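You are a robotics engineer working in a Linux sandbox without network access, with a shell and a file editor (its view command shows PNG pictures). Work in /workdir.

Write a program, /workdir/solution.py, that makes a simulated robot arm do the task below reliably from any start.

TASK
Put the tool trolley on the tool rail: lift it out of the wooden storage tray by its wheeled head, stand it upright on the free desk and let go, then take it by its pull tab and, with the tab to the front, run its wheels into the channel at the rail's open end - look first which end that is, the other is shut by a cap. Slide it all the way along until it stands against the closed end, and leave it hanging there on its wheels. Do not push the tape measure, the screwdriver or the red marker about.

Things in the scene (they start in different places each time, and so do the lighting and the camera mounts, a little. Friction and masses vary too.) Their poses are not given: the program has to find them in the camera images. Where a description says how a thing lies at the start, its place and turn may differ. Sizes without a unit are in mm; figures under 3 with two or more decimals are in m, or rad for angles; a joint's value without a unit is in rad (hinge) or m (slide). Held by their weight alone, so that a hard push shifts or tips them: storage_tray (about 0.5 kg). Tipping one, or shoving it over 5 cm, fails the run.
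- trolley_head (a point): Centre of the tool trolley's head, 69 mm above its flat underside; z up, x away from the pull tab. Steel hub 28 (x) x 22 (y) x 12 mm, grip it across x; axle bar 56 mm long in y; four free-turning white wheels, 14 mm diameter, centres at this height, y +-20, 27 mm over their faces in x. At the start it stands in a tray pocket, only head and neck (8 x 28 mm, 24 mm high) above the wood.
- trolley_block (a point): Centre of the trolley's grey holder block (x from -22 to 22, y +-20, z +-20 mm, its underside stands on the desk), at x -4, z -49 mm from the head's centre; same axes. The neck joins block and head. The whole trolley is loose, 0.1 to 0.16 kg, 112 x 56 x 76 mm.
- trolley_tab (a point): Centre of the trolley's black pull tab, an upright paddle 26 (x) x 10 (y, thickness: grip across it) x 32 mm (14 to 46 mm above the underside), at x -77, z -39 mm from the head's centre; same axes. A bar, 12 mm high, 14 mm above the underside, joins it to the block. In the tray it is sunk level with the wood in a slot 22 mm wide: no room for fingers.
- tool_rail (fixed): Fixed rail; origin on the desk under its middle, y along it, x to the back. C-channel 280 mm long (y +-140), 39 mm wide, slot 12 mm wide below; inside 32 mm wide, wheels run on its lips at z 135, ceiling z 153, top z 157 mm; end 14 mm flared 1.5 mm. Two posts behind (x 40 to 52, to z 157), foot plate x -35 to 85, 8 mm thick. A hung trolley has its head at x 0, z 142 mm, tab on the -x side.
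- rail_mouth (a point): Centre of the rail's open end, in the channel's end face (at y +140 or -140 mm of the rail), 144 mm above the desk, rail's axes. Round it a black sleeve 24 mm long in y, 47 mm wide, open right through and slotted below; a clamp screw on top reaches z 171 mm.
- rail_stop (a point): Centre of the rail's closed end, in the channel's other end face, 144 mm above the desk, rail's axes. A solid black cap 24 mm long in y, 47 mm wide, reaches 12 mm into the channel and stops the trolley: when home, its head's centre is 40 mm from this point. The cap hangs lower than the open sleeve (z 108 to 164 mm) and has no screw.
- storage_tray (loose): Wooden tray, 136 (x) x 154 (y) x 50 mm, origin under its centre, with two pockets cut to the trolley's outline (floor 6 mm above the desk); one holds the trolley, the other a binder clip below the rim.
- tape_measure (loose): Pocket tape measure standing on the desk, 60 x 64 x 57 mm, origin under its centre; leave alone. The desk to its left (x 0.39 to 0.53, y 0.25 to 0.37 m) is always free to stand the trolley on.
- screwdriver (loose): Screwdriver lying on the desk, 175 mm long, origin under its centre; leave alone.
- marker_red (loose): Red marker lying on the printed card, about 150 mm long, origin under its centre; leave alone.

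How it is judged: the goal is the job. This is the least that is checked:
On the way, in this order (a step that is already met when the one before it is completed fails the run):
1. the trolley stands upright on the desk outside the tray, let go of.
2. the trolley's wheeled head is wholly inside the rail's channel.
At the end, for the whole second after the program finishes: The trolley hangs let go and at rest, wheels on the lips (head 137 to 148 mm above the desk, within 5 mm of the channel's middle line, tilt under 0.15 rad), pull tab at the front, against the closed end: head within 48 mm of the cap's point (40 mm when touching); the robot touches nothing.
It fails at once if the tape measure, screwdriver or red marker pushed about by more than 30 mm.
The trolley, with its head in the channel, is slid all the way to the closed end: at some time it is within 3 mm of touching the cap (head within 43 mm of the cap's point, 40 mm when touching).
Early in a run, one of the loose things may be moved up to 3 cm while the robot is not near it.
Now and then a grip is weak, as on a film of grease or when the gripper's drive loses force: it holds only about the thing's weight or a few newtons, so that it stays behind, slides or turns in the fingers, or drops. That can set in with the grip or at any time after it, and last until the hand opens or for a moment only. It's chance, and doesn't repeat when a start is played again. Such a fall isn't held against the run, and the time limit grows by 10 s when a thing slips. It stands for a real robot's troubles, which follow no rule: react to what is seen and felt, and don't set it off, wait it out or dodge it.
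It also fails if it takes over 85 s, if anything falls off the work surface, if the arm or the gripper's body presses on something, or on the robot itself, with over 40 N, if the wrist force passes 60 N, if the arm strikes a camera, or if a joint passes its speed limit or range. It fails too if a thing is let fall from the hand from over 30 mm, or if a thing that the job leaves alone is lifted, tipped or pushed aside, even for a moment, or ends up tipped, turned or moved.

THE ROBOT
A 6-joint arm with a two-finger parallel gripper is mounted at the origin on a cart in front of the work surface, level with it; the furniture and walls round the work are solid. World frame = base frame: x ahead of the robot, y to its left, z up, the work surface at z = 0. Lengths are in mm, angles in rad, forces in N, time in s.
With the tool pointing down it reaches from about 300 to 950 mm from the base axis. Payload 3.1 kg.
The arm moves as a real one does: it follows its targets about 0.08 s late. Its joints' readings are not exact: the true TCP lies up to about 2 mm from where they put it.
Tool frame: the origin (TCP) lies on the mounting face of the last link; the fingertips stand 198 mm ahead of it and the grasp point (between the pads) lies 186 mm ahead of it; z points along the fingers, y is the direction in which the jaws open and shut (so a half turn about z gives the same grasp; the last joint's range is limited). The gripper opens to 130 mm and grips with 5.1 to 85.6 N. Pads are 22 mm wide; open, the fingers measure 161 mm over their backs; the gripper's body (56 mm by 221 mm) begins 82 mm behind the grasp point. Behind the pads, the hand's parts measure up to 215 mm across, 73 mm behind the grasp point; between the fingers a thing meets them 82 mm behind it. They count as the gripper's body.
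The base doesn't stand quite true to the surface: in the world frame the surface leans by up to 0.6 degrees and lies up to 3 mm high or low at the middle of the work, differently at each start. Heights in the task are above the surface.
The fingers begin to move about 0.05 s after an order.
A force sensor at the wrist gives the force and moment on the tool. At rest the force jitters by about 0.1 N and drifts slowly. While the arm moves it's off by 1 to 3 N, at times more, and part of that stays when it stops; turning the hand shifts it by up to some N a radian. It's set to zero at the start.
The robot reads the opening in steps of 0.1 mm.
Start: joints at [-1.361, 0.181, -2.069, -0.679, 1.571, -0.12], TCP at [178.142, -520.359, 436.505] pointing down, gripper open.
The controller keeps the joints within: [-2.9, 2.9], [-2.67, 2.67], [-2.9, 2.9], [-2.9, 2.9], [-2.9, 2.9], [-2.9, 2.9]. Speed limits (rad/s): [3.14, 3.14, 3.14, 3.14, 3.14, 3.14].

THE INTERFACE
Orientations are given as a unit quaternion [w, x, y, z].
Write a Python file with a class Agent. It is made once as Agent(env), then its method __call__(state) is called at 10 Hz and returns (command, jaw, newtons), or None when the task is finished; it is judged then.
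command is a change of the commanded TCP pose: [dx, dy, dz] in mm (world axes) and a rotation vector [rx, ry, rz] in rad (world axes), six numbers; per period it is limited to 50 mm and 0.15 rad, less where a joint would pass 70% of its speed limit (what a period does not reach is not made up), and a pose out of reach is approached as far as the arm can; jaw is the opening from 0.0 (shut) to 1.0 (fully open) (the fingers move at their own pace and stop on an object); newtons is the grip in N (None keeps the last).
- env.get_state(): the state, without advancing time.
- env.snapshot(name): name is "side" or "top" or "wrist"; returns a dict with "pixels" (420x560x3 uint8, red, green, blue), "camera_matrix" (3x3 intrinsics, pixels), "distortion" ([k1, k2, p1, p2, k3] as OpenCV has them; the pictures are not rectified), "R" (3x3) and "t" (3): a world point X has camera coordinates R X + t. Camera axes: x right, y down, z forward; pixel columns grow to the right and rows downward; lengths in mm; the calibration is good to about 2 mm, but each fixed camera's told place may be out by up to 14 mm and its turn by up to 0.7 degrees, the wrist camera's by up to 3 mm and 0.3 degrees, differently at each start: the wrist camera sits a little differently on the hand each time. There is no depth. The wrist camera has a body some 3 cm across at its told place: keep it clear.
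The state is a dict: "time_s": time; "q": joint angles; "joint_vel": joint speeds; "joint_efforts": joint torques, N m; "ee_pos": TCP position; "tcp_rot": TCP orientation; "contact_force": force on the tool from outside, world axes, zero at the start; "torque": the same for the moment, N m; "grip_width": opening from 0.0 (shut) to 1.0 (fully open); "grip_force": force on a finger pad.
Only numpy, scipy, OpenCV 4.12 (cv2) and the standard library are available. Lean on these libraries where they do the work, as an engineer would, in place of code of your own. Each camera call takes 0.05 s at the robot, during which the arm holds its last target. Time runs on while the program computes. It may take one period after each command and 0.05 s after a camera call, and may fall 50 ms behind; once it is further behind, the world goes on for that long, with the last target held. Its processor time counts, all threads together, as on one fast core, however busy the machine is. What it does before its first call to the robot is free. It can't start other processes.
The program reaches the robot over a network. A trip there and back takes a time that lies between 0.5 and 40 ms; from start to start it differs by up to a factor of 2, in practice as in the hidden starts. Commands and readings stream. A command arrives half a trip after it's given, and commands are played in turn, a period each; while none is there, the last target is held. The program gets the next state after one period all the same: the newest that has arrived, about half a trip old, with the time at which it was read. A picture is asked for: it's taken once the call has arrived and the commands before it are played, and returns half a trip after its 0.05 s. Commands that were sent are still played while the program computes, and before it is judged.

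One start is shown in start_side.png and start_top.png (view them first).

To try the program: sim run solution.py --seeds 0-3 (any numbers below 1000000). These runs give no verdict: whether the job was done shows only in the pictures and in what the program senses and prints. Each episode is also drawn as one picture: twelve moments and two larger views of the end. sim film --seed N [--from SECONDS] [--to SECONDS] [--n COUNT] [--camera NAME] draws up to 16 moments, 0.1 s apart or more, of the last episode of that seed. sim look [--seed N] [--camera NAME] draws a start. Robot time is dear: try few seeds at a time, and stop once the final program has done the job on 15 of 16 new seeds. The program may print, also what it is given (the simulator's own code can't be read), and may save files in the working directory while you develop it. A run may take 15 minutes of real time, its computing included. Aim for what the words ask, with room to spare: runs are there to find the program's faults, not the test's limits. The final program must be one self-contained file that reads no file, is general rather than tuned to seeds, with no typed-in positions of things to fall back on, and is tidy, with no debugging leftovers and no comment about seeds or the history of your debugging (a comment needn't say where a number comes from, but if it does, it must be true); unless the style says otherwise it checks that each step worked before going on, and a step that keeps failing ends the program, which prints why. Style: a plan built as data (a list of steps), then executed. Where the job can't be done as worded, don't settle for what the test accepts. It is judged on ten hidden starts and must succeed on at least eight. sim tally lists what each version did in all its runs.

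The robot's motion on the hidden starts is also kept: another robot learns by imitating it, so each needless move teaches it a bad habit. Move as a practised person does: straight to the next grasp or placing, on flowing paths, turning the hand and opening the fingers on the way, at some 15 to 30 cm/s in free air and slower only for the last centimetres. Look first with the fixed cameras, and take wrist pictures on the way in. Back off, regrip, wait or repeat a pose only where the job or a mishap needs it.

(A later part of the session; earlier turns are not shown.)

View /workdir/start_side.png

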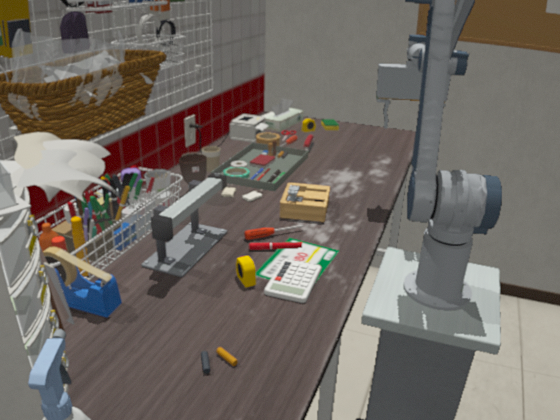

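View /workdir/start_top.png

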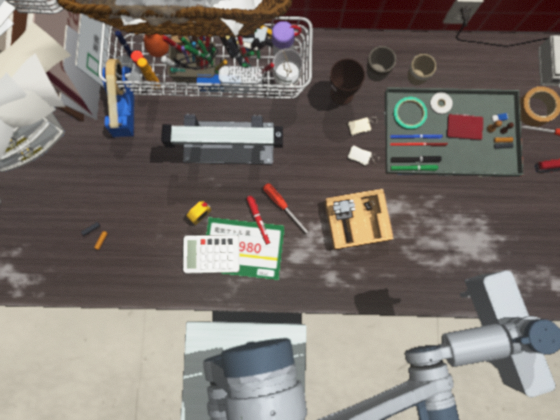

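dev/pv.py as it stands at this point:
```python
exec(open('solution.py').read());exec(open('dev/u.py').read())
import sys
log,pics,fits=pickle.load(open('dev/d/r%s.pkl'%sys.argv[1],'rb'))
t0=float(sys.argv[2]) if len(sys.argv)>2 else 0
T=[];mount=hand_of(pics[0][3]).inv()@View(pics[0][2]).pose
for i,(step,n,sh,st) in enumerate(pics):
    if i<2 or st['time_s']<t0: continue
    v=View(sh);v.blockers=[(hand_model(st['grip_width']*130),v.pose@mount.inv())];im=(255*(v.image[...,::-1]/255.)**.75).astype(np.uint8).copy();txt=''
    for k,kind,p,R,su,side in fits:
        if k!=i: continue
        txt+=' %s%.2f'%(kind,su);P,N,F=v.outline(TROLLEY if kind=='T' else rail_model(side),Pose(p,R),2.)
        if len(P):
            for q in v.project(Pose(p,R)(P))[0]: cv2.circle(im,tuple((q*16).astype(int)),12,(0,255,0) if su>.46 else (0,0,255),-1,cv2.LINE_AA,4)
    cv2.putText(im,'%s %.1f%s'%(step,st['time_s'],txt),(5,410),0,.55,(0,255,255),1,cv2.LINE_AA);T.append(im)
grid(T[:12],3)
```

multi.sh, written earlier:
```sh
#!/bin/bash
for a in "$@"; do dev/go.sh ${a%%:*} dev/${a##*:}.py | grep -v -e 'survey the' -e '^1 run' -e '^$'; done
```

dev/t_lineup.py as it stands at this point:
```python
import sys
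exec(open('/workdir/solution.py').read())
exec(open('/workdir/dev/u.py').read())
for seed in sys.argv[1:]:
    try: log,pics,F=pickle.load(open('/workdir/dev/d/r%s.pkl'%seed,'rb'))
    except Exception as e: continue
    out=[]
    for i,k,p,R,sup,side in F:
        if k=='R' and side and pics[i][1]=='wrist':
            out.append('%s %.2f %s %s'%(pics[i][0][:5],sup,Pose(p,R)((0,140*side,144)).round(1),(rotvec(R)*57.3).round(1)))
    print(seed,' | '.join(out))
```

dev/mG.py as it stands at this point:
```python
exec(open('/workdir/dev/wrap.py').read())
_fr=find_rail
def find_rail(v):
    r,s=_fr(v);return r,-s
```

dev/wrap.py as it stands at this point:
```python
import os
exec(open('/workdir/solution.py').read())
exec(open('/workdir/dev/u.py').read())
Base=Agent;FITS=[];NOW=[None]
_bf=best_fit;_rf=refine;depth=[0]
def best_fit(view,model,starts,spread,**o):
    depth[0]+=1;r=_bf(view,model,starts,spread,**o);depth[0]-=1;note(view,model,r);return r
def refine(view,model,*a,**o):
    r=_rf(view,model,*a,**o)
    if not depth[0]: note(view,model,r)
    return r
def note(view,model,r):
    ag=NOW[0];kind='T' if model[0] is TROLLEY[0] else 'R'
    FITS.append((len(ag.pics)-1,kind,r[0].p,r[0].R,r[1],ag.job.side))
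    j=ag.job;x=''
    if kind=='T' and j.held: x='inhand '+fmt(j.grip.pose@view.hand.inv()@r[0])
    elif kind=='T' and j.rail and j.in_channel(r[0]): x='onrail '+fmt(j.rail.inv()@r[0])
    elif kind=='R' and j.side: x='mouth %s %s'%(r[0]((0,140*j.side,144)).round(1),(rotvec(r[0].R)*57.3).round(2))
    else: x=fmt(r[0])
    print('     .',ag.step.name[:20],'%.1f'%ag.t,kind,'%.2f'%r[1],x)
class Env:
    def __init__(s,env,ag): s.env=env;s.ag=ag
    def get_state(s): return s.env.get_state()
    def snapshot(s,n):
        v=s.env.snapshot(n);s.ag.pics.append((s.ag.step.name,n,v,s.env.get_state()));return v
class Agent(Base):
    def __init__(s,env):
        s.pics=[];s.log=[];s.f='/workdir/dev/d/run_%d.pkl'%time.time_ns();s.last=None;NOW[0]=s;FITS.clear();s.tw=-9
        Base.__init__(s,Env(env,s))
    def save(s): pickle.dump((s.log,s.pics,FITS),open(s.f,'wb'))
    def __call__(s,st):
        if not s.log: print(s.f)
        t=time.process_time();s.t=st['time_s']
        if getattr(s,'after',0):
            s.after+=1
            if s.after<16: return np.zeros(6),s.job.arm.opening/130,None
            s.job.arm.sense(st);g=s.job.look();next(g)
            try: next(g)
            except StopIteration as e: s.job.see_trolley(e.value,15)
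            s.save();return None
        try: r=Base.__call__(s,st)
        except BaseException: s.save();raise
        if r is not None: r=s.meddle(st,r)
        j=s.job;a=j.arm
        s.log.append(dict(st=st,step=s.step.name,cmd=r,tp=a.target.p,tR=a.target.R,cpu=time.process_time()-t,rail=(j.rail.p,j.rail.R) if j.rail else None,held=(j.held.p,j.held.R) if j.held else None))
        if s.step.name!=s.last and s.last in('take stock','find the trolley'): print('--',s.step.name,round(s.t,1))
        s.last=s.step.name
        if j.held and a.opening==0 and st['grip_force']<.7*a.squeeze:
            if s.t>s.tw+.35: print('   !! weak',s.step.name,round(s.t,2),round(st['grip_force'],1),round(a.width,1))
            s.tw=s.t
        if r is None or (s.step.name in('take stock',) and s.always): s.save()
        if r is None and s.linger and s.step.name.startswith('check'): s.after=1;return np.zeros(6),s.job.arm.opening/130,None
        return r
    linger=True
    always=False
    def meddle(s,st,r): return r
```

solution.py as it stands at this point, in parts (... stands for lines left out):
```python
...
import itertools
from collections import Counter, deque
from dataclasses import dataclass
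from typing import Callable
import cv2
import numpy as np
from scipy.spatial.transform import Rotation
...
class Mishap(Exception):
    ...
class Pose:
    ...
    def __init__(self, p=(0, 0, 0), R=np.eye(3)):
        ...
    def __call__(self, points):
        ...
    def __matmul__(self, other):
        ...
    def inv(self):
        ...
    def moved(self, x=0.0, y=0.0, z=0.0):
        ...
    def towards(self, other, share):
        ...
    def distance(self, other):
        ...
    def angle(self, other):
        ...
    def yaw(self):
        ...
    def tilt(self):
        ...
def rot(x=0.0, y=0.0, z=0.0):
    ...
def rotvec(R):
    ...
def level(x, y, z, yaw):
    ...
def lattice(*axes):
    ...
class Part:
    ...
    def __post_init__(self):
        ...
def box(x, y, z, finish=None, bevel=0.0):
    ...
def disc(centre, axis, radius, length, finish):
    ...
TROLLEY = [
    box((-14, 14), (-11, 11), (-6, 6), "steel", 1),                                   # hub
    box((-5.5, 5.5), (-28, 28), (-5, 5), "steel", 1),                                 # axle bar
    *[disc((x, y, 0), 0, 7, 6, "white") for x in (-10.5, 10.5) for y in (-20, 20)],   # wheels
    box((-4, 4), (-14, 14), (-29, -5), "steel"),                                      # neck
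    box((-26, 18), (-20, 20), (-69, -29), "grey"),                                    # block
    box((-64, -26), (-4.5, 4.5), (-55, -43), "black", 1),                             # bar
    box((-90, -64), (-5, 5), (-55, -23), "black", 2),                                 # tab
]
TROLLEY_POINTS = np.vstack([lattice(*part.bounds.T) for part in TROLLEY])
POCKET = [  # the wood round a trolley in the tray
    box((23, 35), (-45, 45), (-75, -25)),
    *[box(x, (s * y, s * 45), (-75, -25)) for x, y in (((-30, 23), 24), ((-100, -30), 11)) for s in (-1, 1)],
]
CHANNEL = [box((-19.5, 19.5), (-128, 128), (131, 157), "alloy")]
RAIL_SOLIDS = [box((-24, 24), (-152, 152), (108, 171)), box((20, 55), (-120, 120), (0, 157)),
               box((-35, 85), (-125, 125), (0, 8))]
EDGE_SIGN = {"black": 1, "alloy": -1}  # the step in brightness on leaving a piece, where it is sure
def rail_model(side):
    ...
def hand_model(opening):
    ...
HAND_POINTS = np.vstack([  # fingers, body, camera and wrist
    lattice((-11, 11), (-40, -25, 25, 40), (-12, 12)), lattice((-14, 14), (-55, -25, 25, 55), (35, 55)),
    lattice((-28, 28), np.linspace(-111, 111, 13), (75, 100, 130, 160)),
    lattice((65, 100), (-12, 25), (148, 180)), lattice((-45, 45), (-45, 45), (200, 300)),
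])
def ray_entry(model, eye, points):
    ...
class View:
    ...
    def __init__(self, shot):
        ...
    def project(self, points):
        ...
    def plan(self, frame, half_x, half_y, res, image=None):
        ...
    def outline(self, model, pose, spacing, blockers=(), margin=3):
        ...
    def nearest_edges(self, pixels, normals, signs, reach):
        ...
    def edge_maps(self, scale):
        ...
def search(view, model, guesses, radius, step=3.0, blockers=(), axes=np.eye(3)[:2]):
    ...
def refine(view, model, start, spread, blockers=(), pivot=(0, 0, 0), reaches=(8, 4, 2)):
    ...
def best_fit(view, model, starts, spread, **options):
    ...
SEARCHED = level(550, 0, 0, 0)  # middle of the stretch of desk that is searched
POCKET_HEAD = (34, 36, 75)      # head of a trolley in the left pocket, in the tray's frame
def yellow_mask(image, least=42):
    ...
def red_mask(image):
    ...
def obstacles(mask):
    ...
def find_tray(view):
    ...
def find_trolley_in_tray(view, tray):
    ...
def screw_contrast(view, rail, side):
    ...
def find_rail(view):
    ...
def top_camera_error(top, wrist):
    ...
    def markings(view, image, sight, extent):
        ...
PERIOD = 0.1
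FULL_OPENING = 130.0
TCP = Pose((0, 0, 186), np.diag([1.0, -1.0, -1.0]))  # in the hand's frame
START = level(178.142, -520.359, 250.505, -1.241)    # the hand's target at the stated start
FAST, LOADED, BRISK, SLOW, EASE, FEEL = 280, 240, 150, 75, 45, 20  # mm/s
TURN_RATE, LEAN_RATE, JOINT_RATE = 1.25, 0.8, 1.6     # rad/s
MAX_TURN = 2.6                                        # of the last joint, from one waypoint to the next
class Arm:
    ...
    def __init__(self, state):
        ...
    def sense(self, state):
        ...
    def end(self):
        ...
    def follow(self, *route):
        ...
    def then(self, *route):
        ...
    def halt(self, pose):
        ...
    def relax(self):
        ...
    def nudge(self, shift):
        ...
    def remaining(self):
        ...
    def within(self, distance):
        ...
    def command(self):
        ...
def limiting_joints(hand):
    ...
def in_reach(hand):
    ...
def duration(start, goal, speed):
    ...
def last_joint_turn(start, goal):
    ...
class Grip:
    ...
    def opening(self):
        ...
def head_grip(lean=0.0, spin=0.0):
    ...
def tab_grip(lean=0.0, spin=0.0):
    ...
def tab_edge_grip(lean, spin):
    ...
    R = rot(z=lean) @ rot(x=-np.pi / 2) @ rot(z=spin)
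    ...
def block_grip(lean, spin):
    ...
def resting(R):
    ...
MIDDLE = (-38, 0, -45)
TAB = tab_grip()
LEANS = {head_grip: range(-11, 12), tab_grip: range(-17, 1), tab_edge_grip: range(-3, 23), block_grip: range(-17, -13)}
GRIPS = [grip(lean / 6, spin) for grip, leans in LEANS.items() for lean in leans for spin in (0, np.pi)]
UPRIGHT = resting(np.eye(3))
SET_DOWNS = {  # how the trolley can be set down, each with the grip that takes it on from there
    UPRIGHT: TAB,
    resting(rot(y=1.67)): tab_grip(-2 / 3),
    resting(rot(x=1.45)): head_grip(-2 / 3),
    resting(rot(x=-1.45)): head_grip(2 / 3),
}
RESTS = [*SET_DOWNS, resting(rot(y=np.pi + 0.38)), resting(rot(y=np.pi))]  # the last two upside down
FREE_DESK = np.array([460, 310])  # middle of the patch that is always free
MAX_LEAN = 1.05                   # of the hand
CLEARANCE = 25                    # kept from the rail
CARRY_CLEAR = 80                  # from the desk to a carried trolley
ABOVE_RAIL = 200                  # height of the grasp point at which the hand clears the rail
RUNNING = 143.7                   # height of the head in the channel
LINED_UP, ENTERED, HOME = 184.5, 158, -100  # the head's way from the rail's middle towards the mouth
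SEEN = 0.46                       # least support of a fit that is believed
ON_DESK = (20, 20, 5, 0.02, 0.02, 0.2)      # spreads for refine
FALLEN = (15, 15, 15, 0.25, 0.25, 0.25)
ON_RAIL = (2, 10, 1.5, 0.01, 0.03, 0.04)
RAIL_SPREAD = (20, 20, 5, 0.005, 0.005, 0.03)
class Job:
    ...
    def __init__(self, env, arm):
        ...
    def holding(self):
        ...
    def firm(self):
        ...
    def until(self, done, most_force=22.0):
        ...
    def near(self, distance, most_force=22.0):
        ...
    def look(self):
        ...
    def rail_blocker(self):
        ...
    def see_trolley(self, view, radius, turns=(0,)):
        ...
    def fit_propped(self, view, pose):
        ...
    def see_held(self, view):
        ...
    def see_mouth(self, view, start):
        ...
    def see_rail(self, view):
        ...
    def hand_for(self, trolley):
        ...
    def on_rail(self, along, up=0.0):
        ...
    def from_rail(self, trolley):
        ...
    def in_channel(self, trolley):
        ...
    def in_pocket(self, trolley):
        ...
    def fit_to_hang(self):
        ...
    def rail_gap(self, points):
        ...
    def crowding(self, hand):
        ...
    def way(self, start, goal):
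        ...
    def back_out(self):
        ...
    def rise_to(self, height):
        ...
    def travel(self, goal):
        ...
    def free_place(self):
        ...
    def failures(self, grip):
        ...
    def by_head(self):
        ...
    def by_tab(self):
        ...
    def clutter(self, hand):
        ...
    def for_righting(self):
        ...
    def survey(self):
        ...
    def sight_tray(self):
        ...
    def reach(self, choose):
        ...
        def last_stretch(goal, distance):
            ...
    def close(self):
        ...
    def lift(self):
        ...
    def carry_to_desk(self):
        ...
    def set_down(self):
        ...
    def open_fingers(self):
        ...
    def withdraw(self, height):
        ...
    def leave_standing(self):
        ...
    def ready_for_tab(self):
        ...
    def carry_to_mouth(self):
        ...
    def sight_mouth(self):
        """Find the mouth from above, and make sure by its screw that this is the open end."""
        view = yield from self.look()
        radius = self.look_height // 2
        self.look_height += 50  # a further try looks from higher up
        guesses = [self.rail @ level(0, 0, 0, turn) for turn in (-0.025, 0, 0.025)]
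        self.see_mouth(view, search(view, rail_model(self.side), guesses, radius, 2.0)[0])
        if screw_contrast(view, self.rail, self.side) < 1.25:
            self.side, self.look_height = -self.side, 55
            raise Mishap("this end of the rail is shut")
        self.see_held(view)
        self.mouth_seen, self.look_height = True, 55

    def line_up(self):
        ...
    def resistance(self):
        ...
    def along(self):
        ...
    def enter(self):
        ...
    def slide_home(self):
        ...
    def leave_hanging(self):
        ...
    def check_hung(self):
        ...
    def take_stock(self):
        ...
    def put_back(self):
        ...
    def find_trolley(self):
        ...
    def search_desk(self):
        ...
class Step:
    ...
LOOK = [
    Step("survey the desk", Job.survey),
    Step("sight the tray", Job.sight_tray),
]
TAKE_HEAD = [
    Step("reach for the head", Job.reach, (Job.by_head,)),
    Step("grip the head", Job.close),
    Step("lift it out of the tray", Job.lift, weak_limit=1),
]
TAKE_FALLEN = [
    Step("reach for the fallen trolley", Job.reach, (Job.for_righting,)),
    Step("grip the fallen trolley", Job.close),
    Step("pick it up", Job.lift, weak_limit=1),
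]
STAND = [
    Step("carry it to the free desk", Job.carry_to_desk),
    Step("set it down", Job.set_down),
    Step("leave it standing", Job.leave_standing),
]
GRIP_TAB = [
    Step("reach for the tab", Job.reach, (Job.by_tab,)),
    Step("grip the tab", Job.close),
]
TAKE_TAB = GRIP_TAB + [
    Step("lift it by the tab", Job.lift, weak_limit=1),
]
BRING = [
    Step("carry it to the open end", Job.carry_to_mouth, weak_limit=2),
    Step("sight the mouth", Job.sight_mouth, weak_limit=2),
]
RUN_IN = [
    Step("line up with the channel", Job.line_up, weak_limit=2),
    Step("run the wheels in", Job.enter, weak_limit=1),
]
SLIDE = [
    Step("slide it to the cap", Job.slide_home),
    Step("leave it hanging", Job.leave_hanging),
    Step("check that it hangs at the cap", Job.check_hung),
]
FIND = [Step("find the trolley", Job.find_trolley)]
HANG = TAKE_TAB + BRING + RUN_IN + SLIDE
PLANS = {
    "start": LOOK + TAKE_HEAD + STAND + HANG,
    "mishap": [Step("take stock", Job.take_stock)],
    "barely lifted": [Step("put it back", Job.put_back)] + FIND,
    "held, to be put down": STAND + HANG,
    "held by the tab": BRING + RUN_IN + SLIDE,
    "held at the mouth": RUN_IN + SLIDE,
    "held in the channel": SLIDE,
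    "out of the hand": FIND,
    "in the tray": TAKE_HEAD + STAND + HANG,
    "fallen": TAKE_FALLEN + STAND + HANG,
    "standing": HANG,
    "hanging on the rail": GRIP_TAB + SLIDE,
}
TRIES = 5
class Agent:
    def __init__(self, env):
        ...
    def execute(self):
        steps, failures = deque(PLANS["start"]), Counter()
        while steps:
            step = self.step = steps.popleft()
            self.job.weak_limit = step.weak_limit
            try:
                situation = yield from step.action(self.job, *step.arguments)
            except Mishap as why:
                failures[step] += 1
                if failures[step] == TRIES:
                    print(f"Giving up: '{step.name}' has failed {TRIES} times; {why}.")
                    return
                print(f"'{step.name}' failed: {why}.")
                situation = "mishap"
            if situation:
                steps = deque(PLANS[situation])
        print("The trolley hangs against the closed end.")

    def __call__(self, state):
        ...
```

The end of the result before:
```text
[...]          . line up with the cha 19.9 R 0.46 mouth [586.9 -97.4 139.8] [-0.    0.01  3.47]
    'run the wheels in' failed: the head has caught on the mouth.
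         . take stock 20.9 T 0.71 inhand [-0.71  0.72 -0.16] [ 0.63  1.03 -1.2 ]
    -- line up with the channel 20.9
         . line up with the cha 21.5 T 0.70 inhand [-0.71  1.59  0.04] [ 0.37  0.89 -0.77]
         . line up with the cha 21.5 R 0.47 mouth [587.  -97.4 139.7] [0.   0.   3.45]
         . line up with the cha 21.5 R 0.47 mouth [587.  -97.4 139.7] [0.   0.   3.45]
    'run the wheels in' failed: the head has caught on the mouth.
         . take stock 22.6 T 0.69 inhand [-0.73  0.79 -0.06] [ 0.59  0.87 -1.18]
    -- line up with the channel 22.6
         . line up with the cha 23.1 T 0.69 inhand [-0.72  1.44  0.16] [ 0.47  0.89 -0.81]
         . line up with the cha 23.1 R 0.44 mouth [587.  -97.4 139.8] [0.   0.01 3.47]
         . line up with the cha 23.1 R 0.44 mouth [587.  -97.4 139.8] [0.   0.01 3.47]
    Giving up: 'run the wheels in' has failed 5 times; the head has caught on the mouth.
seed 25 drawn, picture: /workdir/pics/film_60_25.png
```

```bash
cd /workdir && cat > dev/t_sc.py <<'P'
import sys
exec(open('/workdir/solution.py').read())
exec(open('/workdir/dev/u.py').read())
T=[]
for seed in sys.argv[1:]:
    log,pics,F=pickle.load(open('/workdir/dev/d/r%s.pkl'%seed,'rb'))
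    out=[]
    for i,k,p,R,sup,side in F:
        if k=='R' and side and pics[i][1]=='wrist' and pics[i][0][:4] in('sigh','line'):
            v=View(pics[i][2]);out.append('%s %.2f'%(pics[i][0][:4],screw_contrast(v,Pose(p,R),side)))
            if pics[i][0][:4]=='sigh': T.append(cv2.resize(v.plan(Pose(p,R)@Pose((0,140*side,169)),30,20,.25)[...,::-1],(160,240)))
    top=View(pics[1][2]);r,s=find_rail(top)
    print(seed,out,'top',round(screw_contrast(top,r,s),2),round(screw_contrast(top,r,-s),2))
grid(T,9,'dev/U.png')
P
python3 dev/t_sc.py 25 20 21 22 23 24 26 27 28 29 30 31 101 165 144 105 1; python3 dev/pv.py 25 15; cp dev/T.png dev/V.png; python3 dev/pv.py 26 0
```

View /workdir/dev/U.png

View /workdir/dev/T.png

```text
25 ['sigh 1.37', 'sigh 1.37', 'line 0.95', 'line 0.95', 'line 0.95', 'line 0.95', 'line 0.92', 'line 0.92', 'line 0.95', 'line 0.95', 'line 0.95', 'line 0.95'] top 2.7 0.82
20 ['sigh 3.29', 'line 3.48'] top 4.24 0.69
21 ['sigh 3.80', 'line 3.81'] top 2.31 0.81
22 ['sigh 4.62', 'line 4.57'] top 3.68 0.58
23 ['sigh 4.16', 'line 4.31'] top 3.29 0.74
24 ['sigh 4.64', 'line 4.59', 'line 4.42'] top 3.07 0.77
26 ['sigh 3.32', 'line 3.75', 'line 3.99'] top 2.45 0.74
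27 ['sigh 7.92', 'line 5.00'] top 3.6 0.66
28 ['sigh 4.33', 'line 4.11'] top 3.31 0.81
29 ['sigh 5.05', 'line 5.25'] top 4.11 0.71
30 ['sigh 3.26', 'line 3.83'] top 3.69 0.7
31 ['sigh 4.00', 'line 3.70'] top 3.06 0.91
101 ['sigh 4.39', 'line 4.56'] top 1.8 0.75
165 ['sigh 4.09', 'line 4.15'] top 2.25 0.81
144 ['sigh 3.55', 'line 3.74'] top 2.64 0.84
105 ['sigh 6.90', 'line 4.11'] top 3.11 0.74
1 ['sigh 3.18', 'line 3.49'] top 3.62 0.63
```

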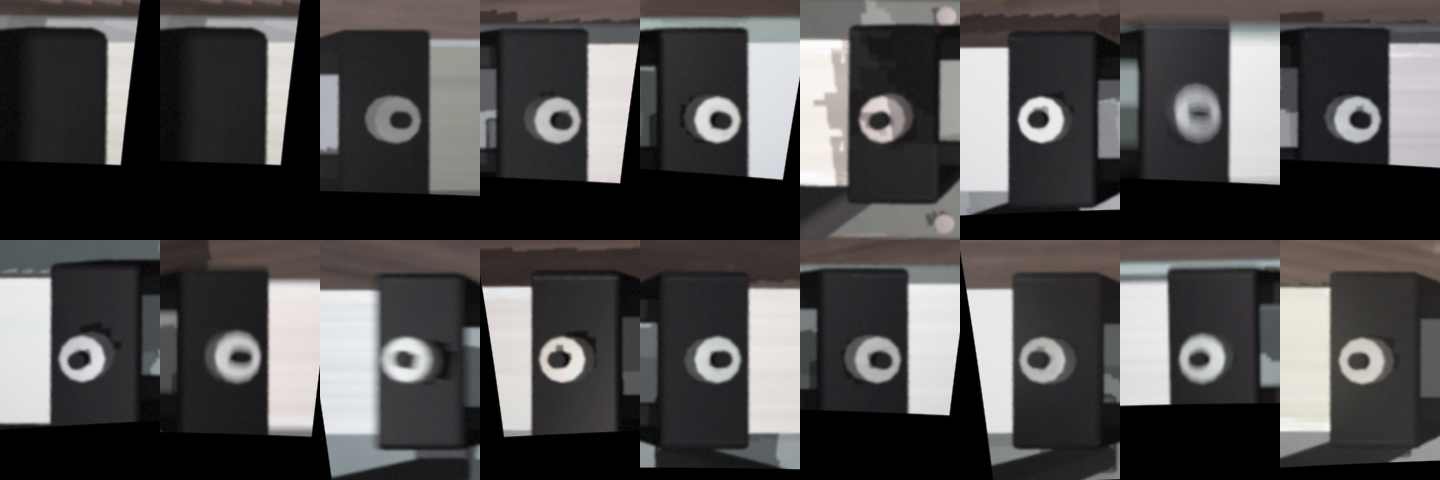

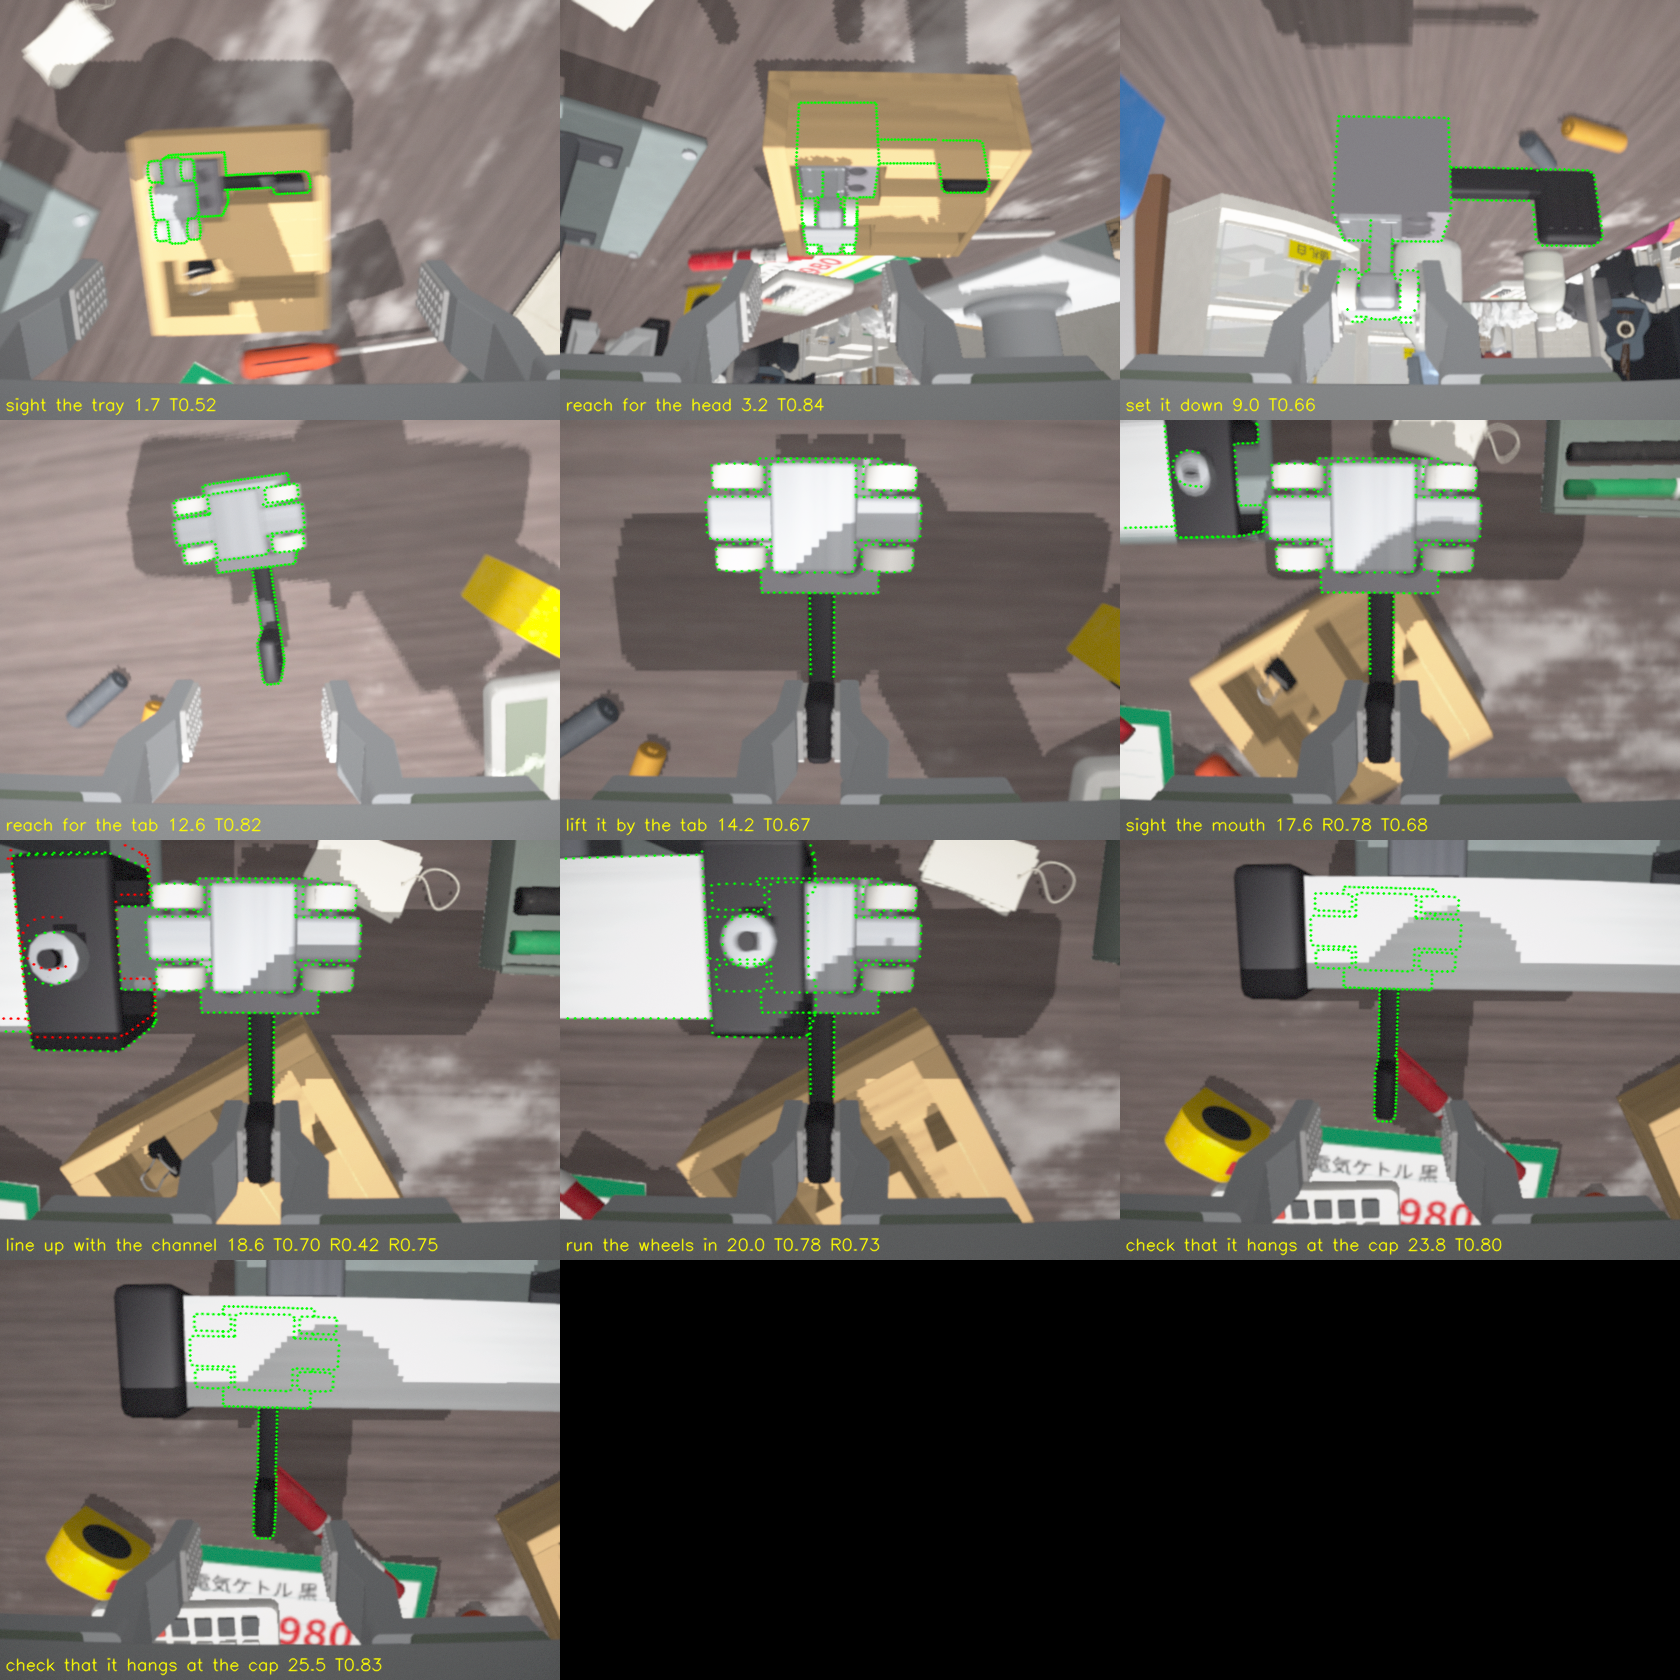

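```bash
cd /workdir && sed -i 's/self.side) < 1.25:/self.side) < 2:/; s/step = self.step = steps.popleft()/step = steps.popleft()/' solution.py && python3 - <<'P'
s=open('dev/wrap.py').read()
s=s.replace("    linger=True\n","""    linger=True
    @property
    def step(s):
        if s.run.gi_frame: s._step=s.run.gi_frame.f_locals['step']
        return s._step
""")
open('dev/wrap.py','w').write(s)
P
dev/multi.sh 25:mG | grep -v -E '^\s+\. [^c]'
```

```text
seed 25: ran (27.74 s)
  peaks (forces smoothed over 0.04 s; joint_speed as a share of its limit): {'wrist_N': 22.24, 'joint_speed': 0.39}
  printed:
    'sight the mouth' failed: this end of the rail is shut.
    -- carry it to the open end 15.8
         . check that it hangs  24.8 T 0.83 onrail [ -0.1  -99.13 143.7 ] [0.17 0.   1.29]
    The trolley hangs against the closed end.
         . check that it hangs  26.3 T 0.80 onrail [ -0.19 -98.77 143.8 ] [-0.05 -0.41  1.46]
seed 25 drawn, picture: /workdir/pics/film_61_25.png
```

```bash
cd /workdir && md5sum solution.py && sim run solution.py --seeds 200-203
```

```text
c7e1d6a0f84a3b58703447331e729493  solution.py
seed 200: ran (21.74 s, 0.27 s of it while the program computed)
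  peaks (forces smoothed over 0.04 s; joint_speed as a share of its limit): {'wrist_N': 15.53, 'joint_speed': 0.41}
  printed:
    'line up with the channel' failed: the head is not in line with the channel.
    The trolley hangs against the closed end.
seed 201: ran (20.77 s)
  peaks (forces smoothed over 0.04 s; joint_speed as a share of its limit): {'wrist_N': 19.8, 'joint_speed': 0.44}
  printed:
    The trolley hangs against the closed end.
seed 202: ran (21.35 s)
  peaks (forces smoothed over 0.04 s; joint_speed as a share of its limit): {'wrist_N': 18.17, 'joint_speed': 0.39}
  printed:
    The trolley hangs against the closed end.
seed 203: ran (20.76 s)
  peaks (forces smoothed over 0.04 s; joint_speed as a share of its limit): {'wrist_N': 20.06, 'joint_speed': 0.39}
  printed:
    The trolley hangs against the closed end.
seed 200 drawn, picture: /workdir/pics/film_65_200.png
seed 201 drawn, picture: /workdir/pics/film_65_201.png
seed 202 drawn, picture: /workdir/pics/film_65_202.png
seed 203 drawn, picture: /workdir/pics/film_65_203.png
4 run
```

```bash
cd /workdir && sim run solution.py --seeds 204-209
```

View /workdir/pics/film_65_200.png

```text
seed 204: ran (21.5 s)
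  peaks (forces smoothed over 0.04 s; joint_speed as a share of its limit): {'wrist_N': 11.31, 'joint_speed': 0.38}
  printed:
    The trolley hangs against the closed end.
seed 205: ran (20.25 s)
  peaks (forces smoothed over 0.04 s; joint_speed as a share of its limit): {'wrist_N': 14.2, 'joint_speed': 0.39}
  printed:
    The trolley hangs against the closed end.
seed 206: ran (28.32 s, 2.29 s of it while the program computed)
  peaks (forces smoothed over 0.04 s; joint_speed as a share of its limit): {'wrist_N': 16.12, 'joint_speed': 0.39}
  printed:
    'carry it to the free desk' failed: the trolley has left the fingers.
    The trolley hangs against the closed end.
seed 207: ran (20.45 s)
  peaks (forces smoothed over 0.04 s; joint_speed as a share of its limit): {'wrist_N': 9.81, 'joint_speed': 0.39}
  printed:
    The trolley hangs against the closed end.
seed 208: ran (20.5 s)
  peaks (forces smoothed over 0.04 s; joint_speed as a share of its limit): {'wrist_N': 14.0, 'joint_speed': 0.39}
  printed:
    The trolley hangs against the closed end.
seed 209: ran (20.84 s)
  peaks (forces smoothed over 0.04 s; joint_speed as a share of its limit): {'wrist_N': 17.17, 'joint_speed': 0.38}
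  printed:
    The trolley hangs against the closed end.
seed 204 drawn, picture: /workdir/pics/film_71_204.png
seed 205 drawn, picture: /workdir/pics/film_71_205.png
seed 206 drawn, picture: /workdir/pics/film_71_206.png
seed 207 drawn, picture: /workdir/pics/film_71_207.png
seed 208 drawn, picture: /workdir/pics/film_71_208.png
seed 209 drawn, picture: /workdir/pics/film_71_209.png
6 run
```

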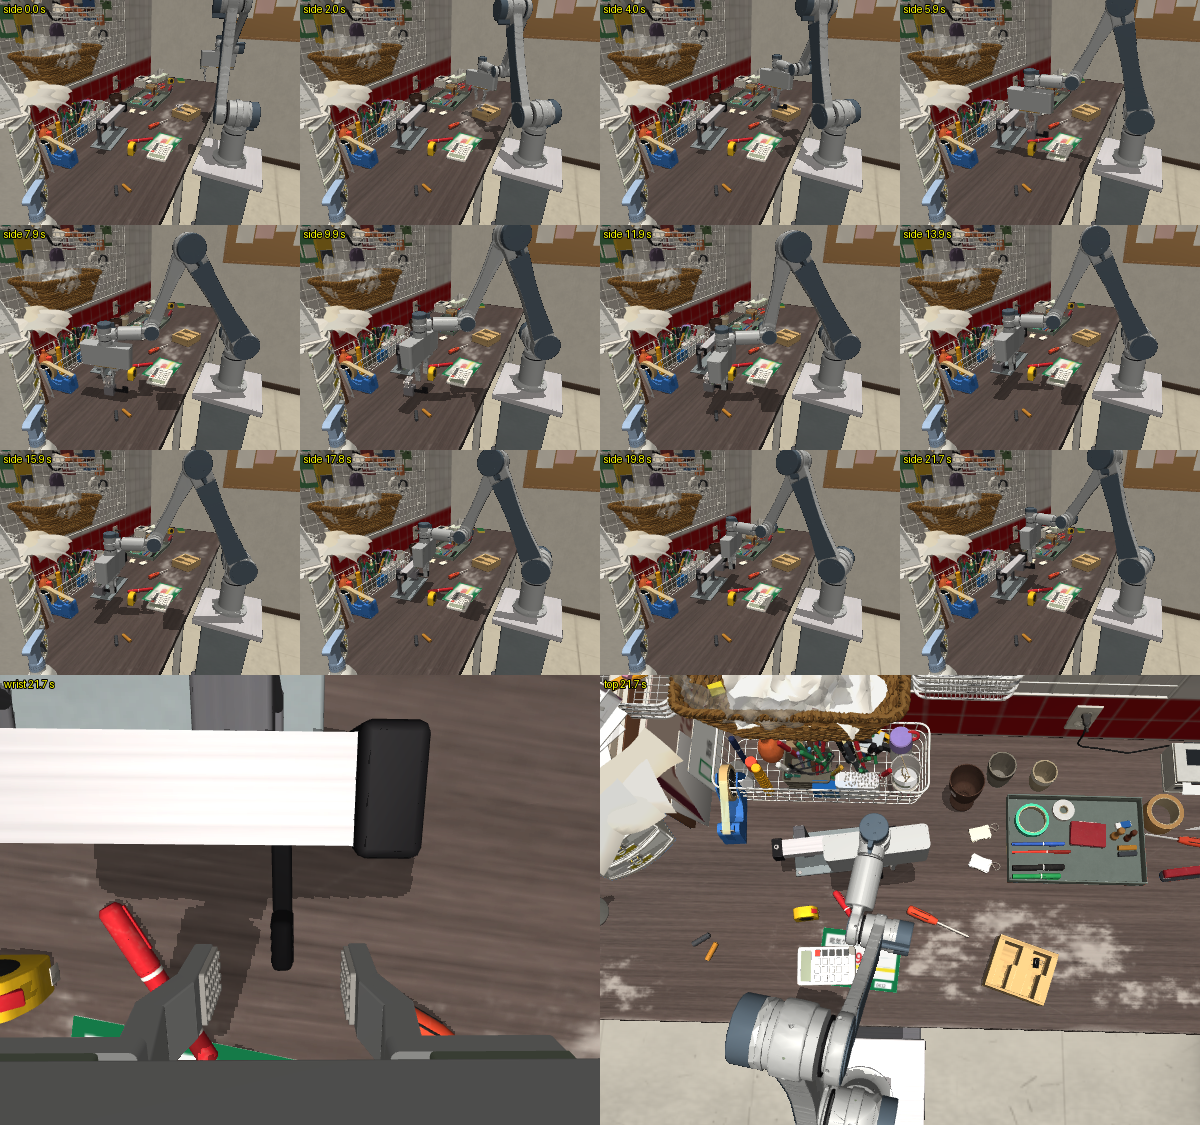

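View /workdir/pics/film_71_206.png

```bash
cd /workdir && sim film --seed 206 --from 3.5 --to 14 --n 16 --camera wrist; sim film --seed 206 --from 0 --to 28.3 --n 4 --camera top
```

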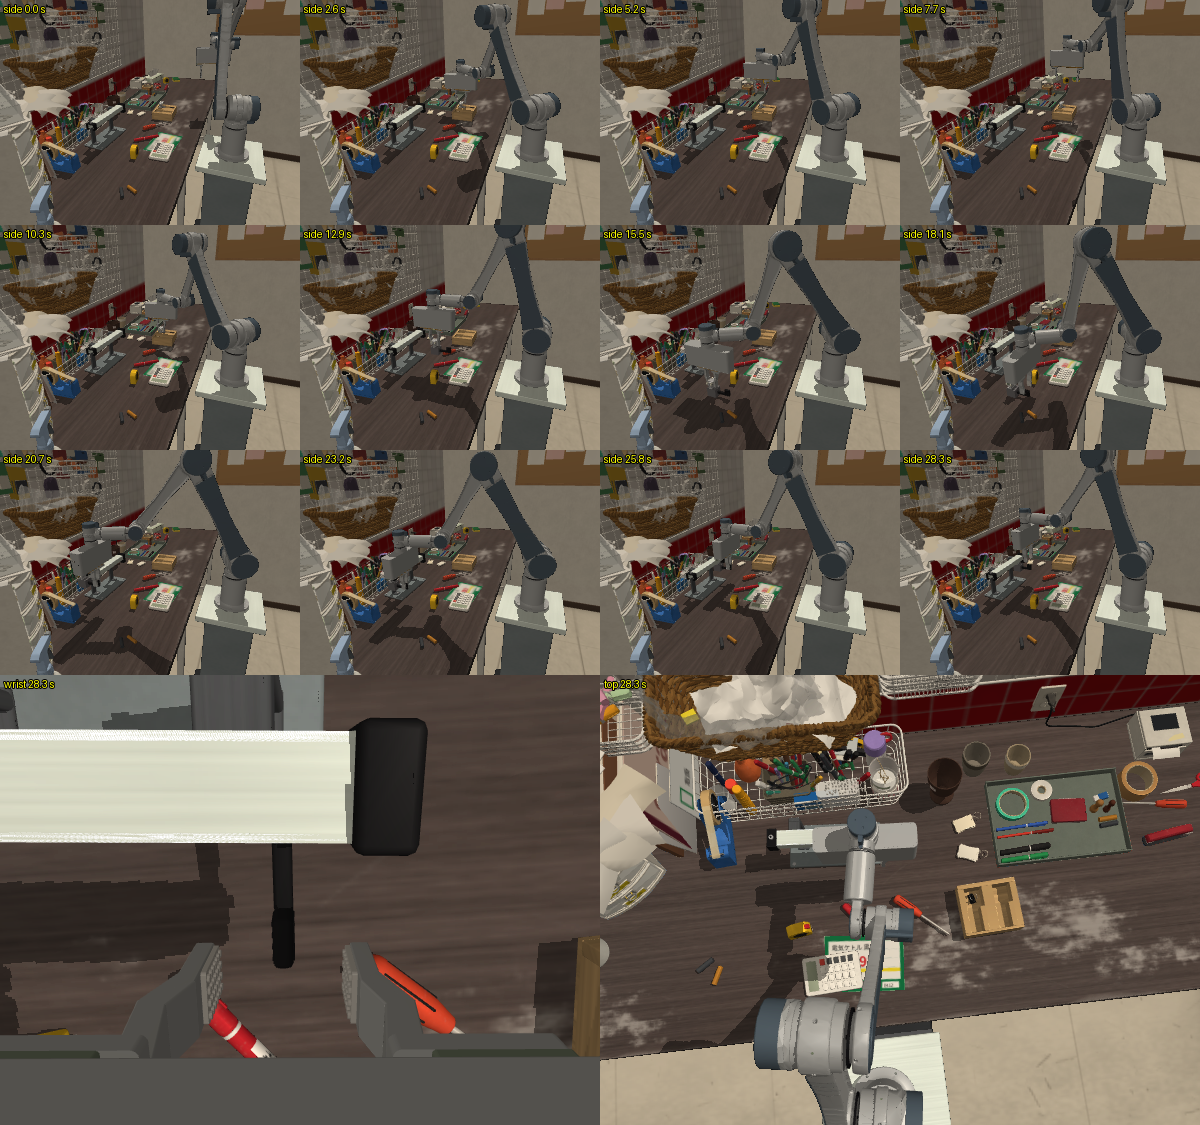

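```text
picture: /workdir/pics/part_2_206.png
picture: /workdir/pics/part_3_206.png
```

View /workdir/pics/part_2_206.png

View /workdir/pics/part_3_206.png

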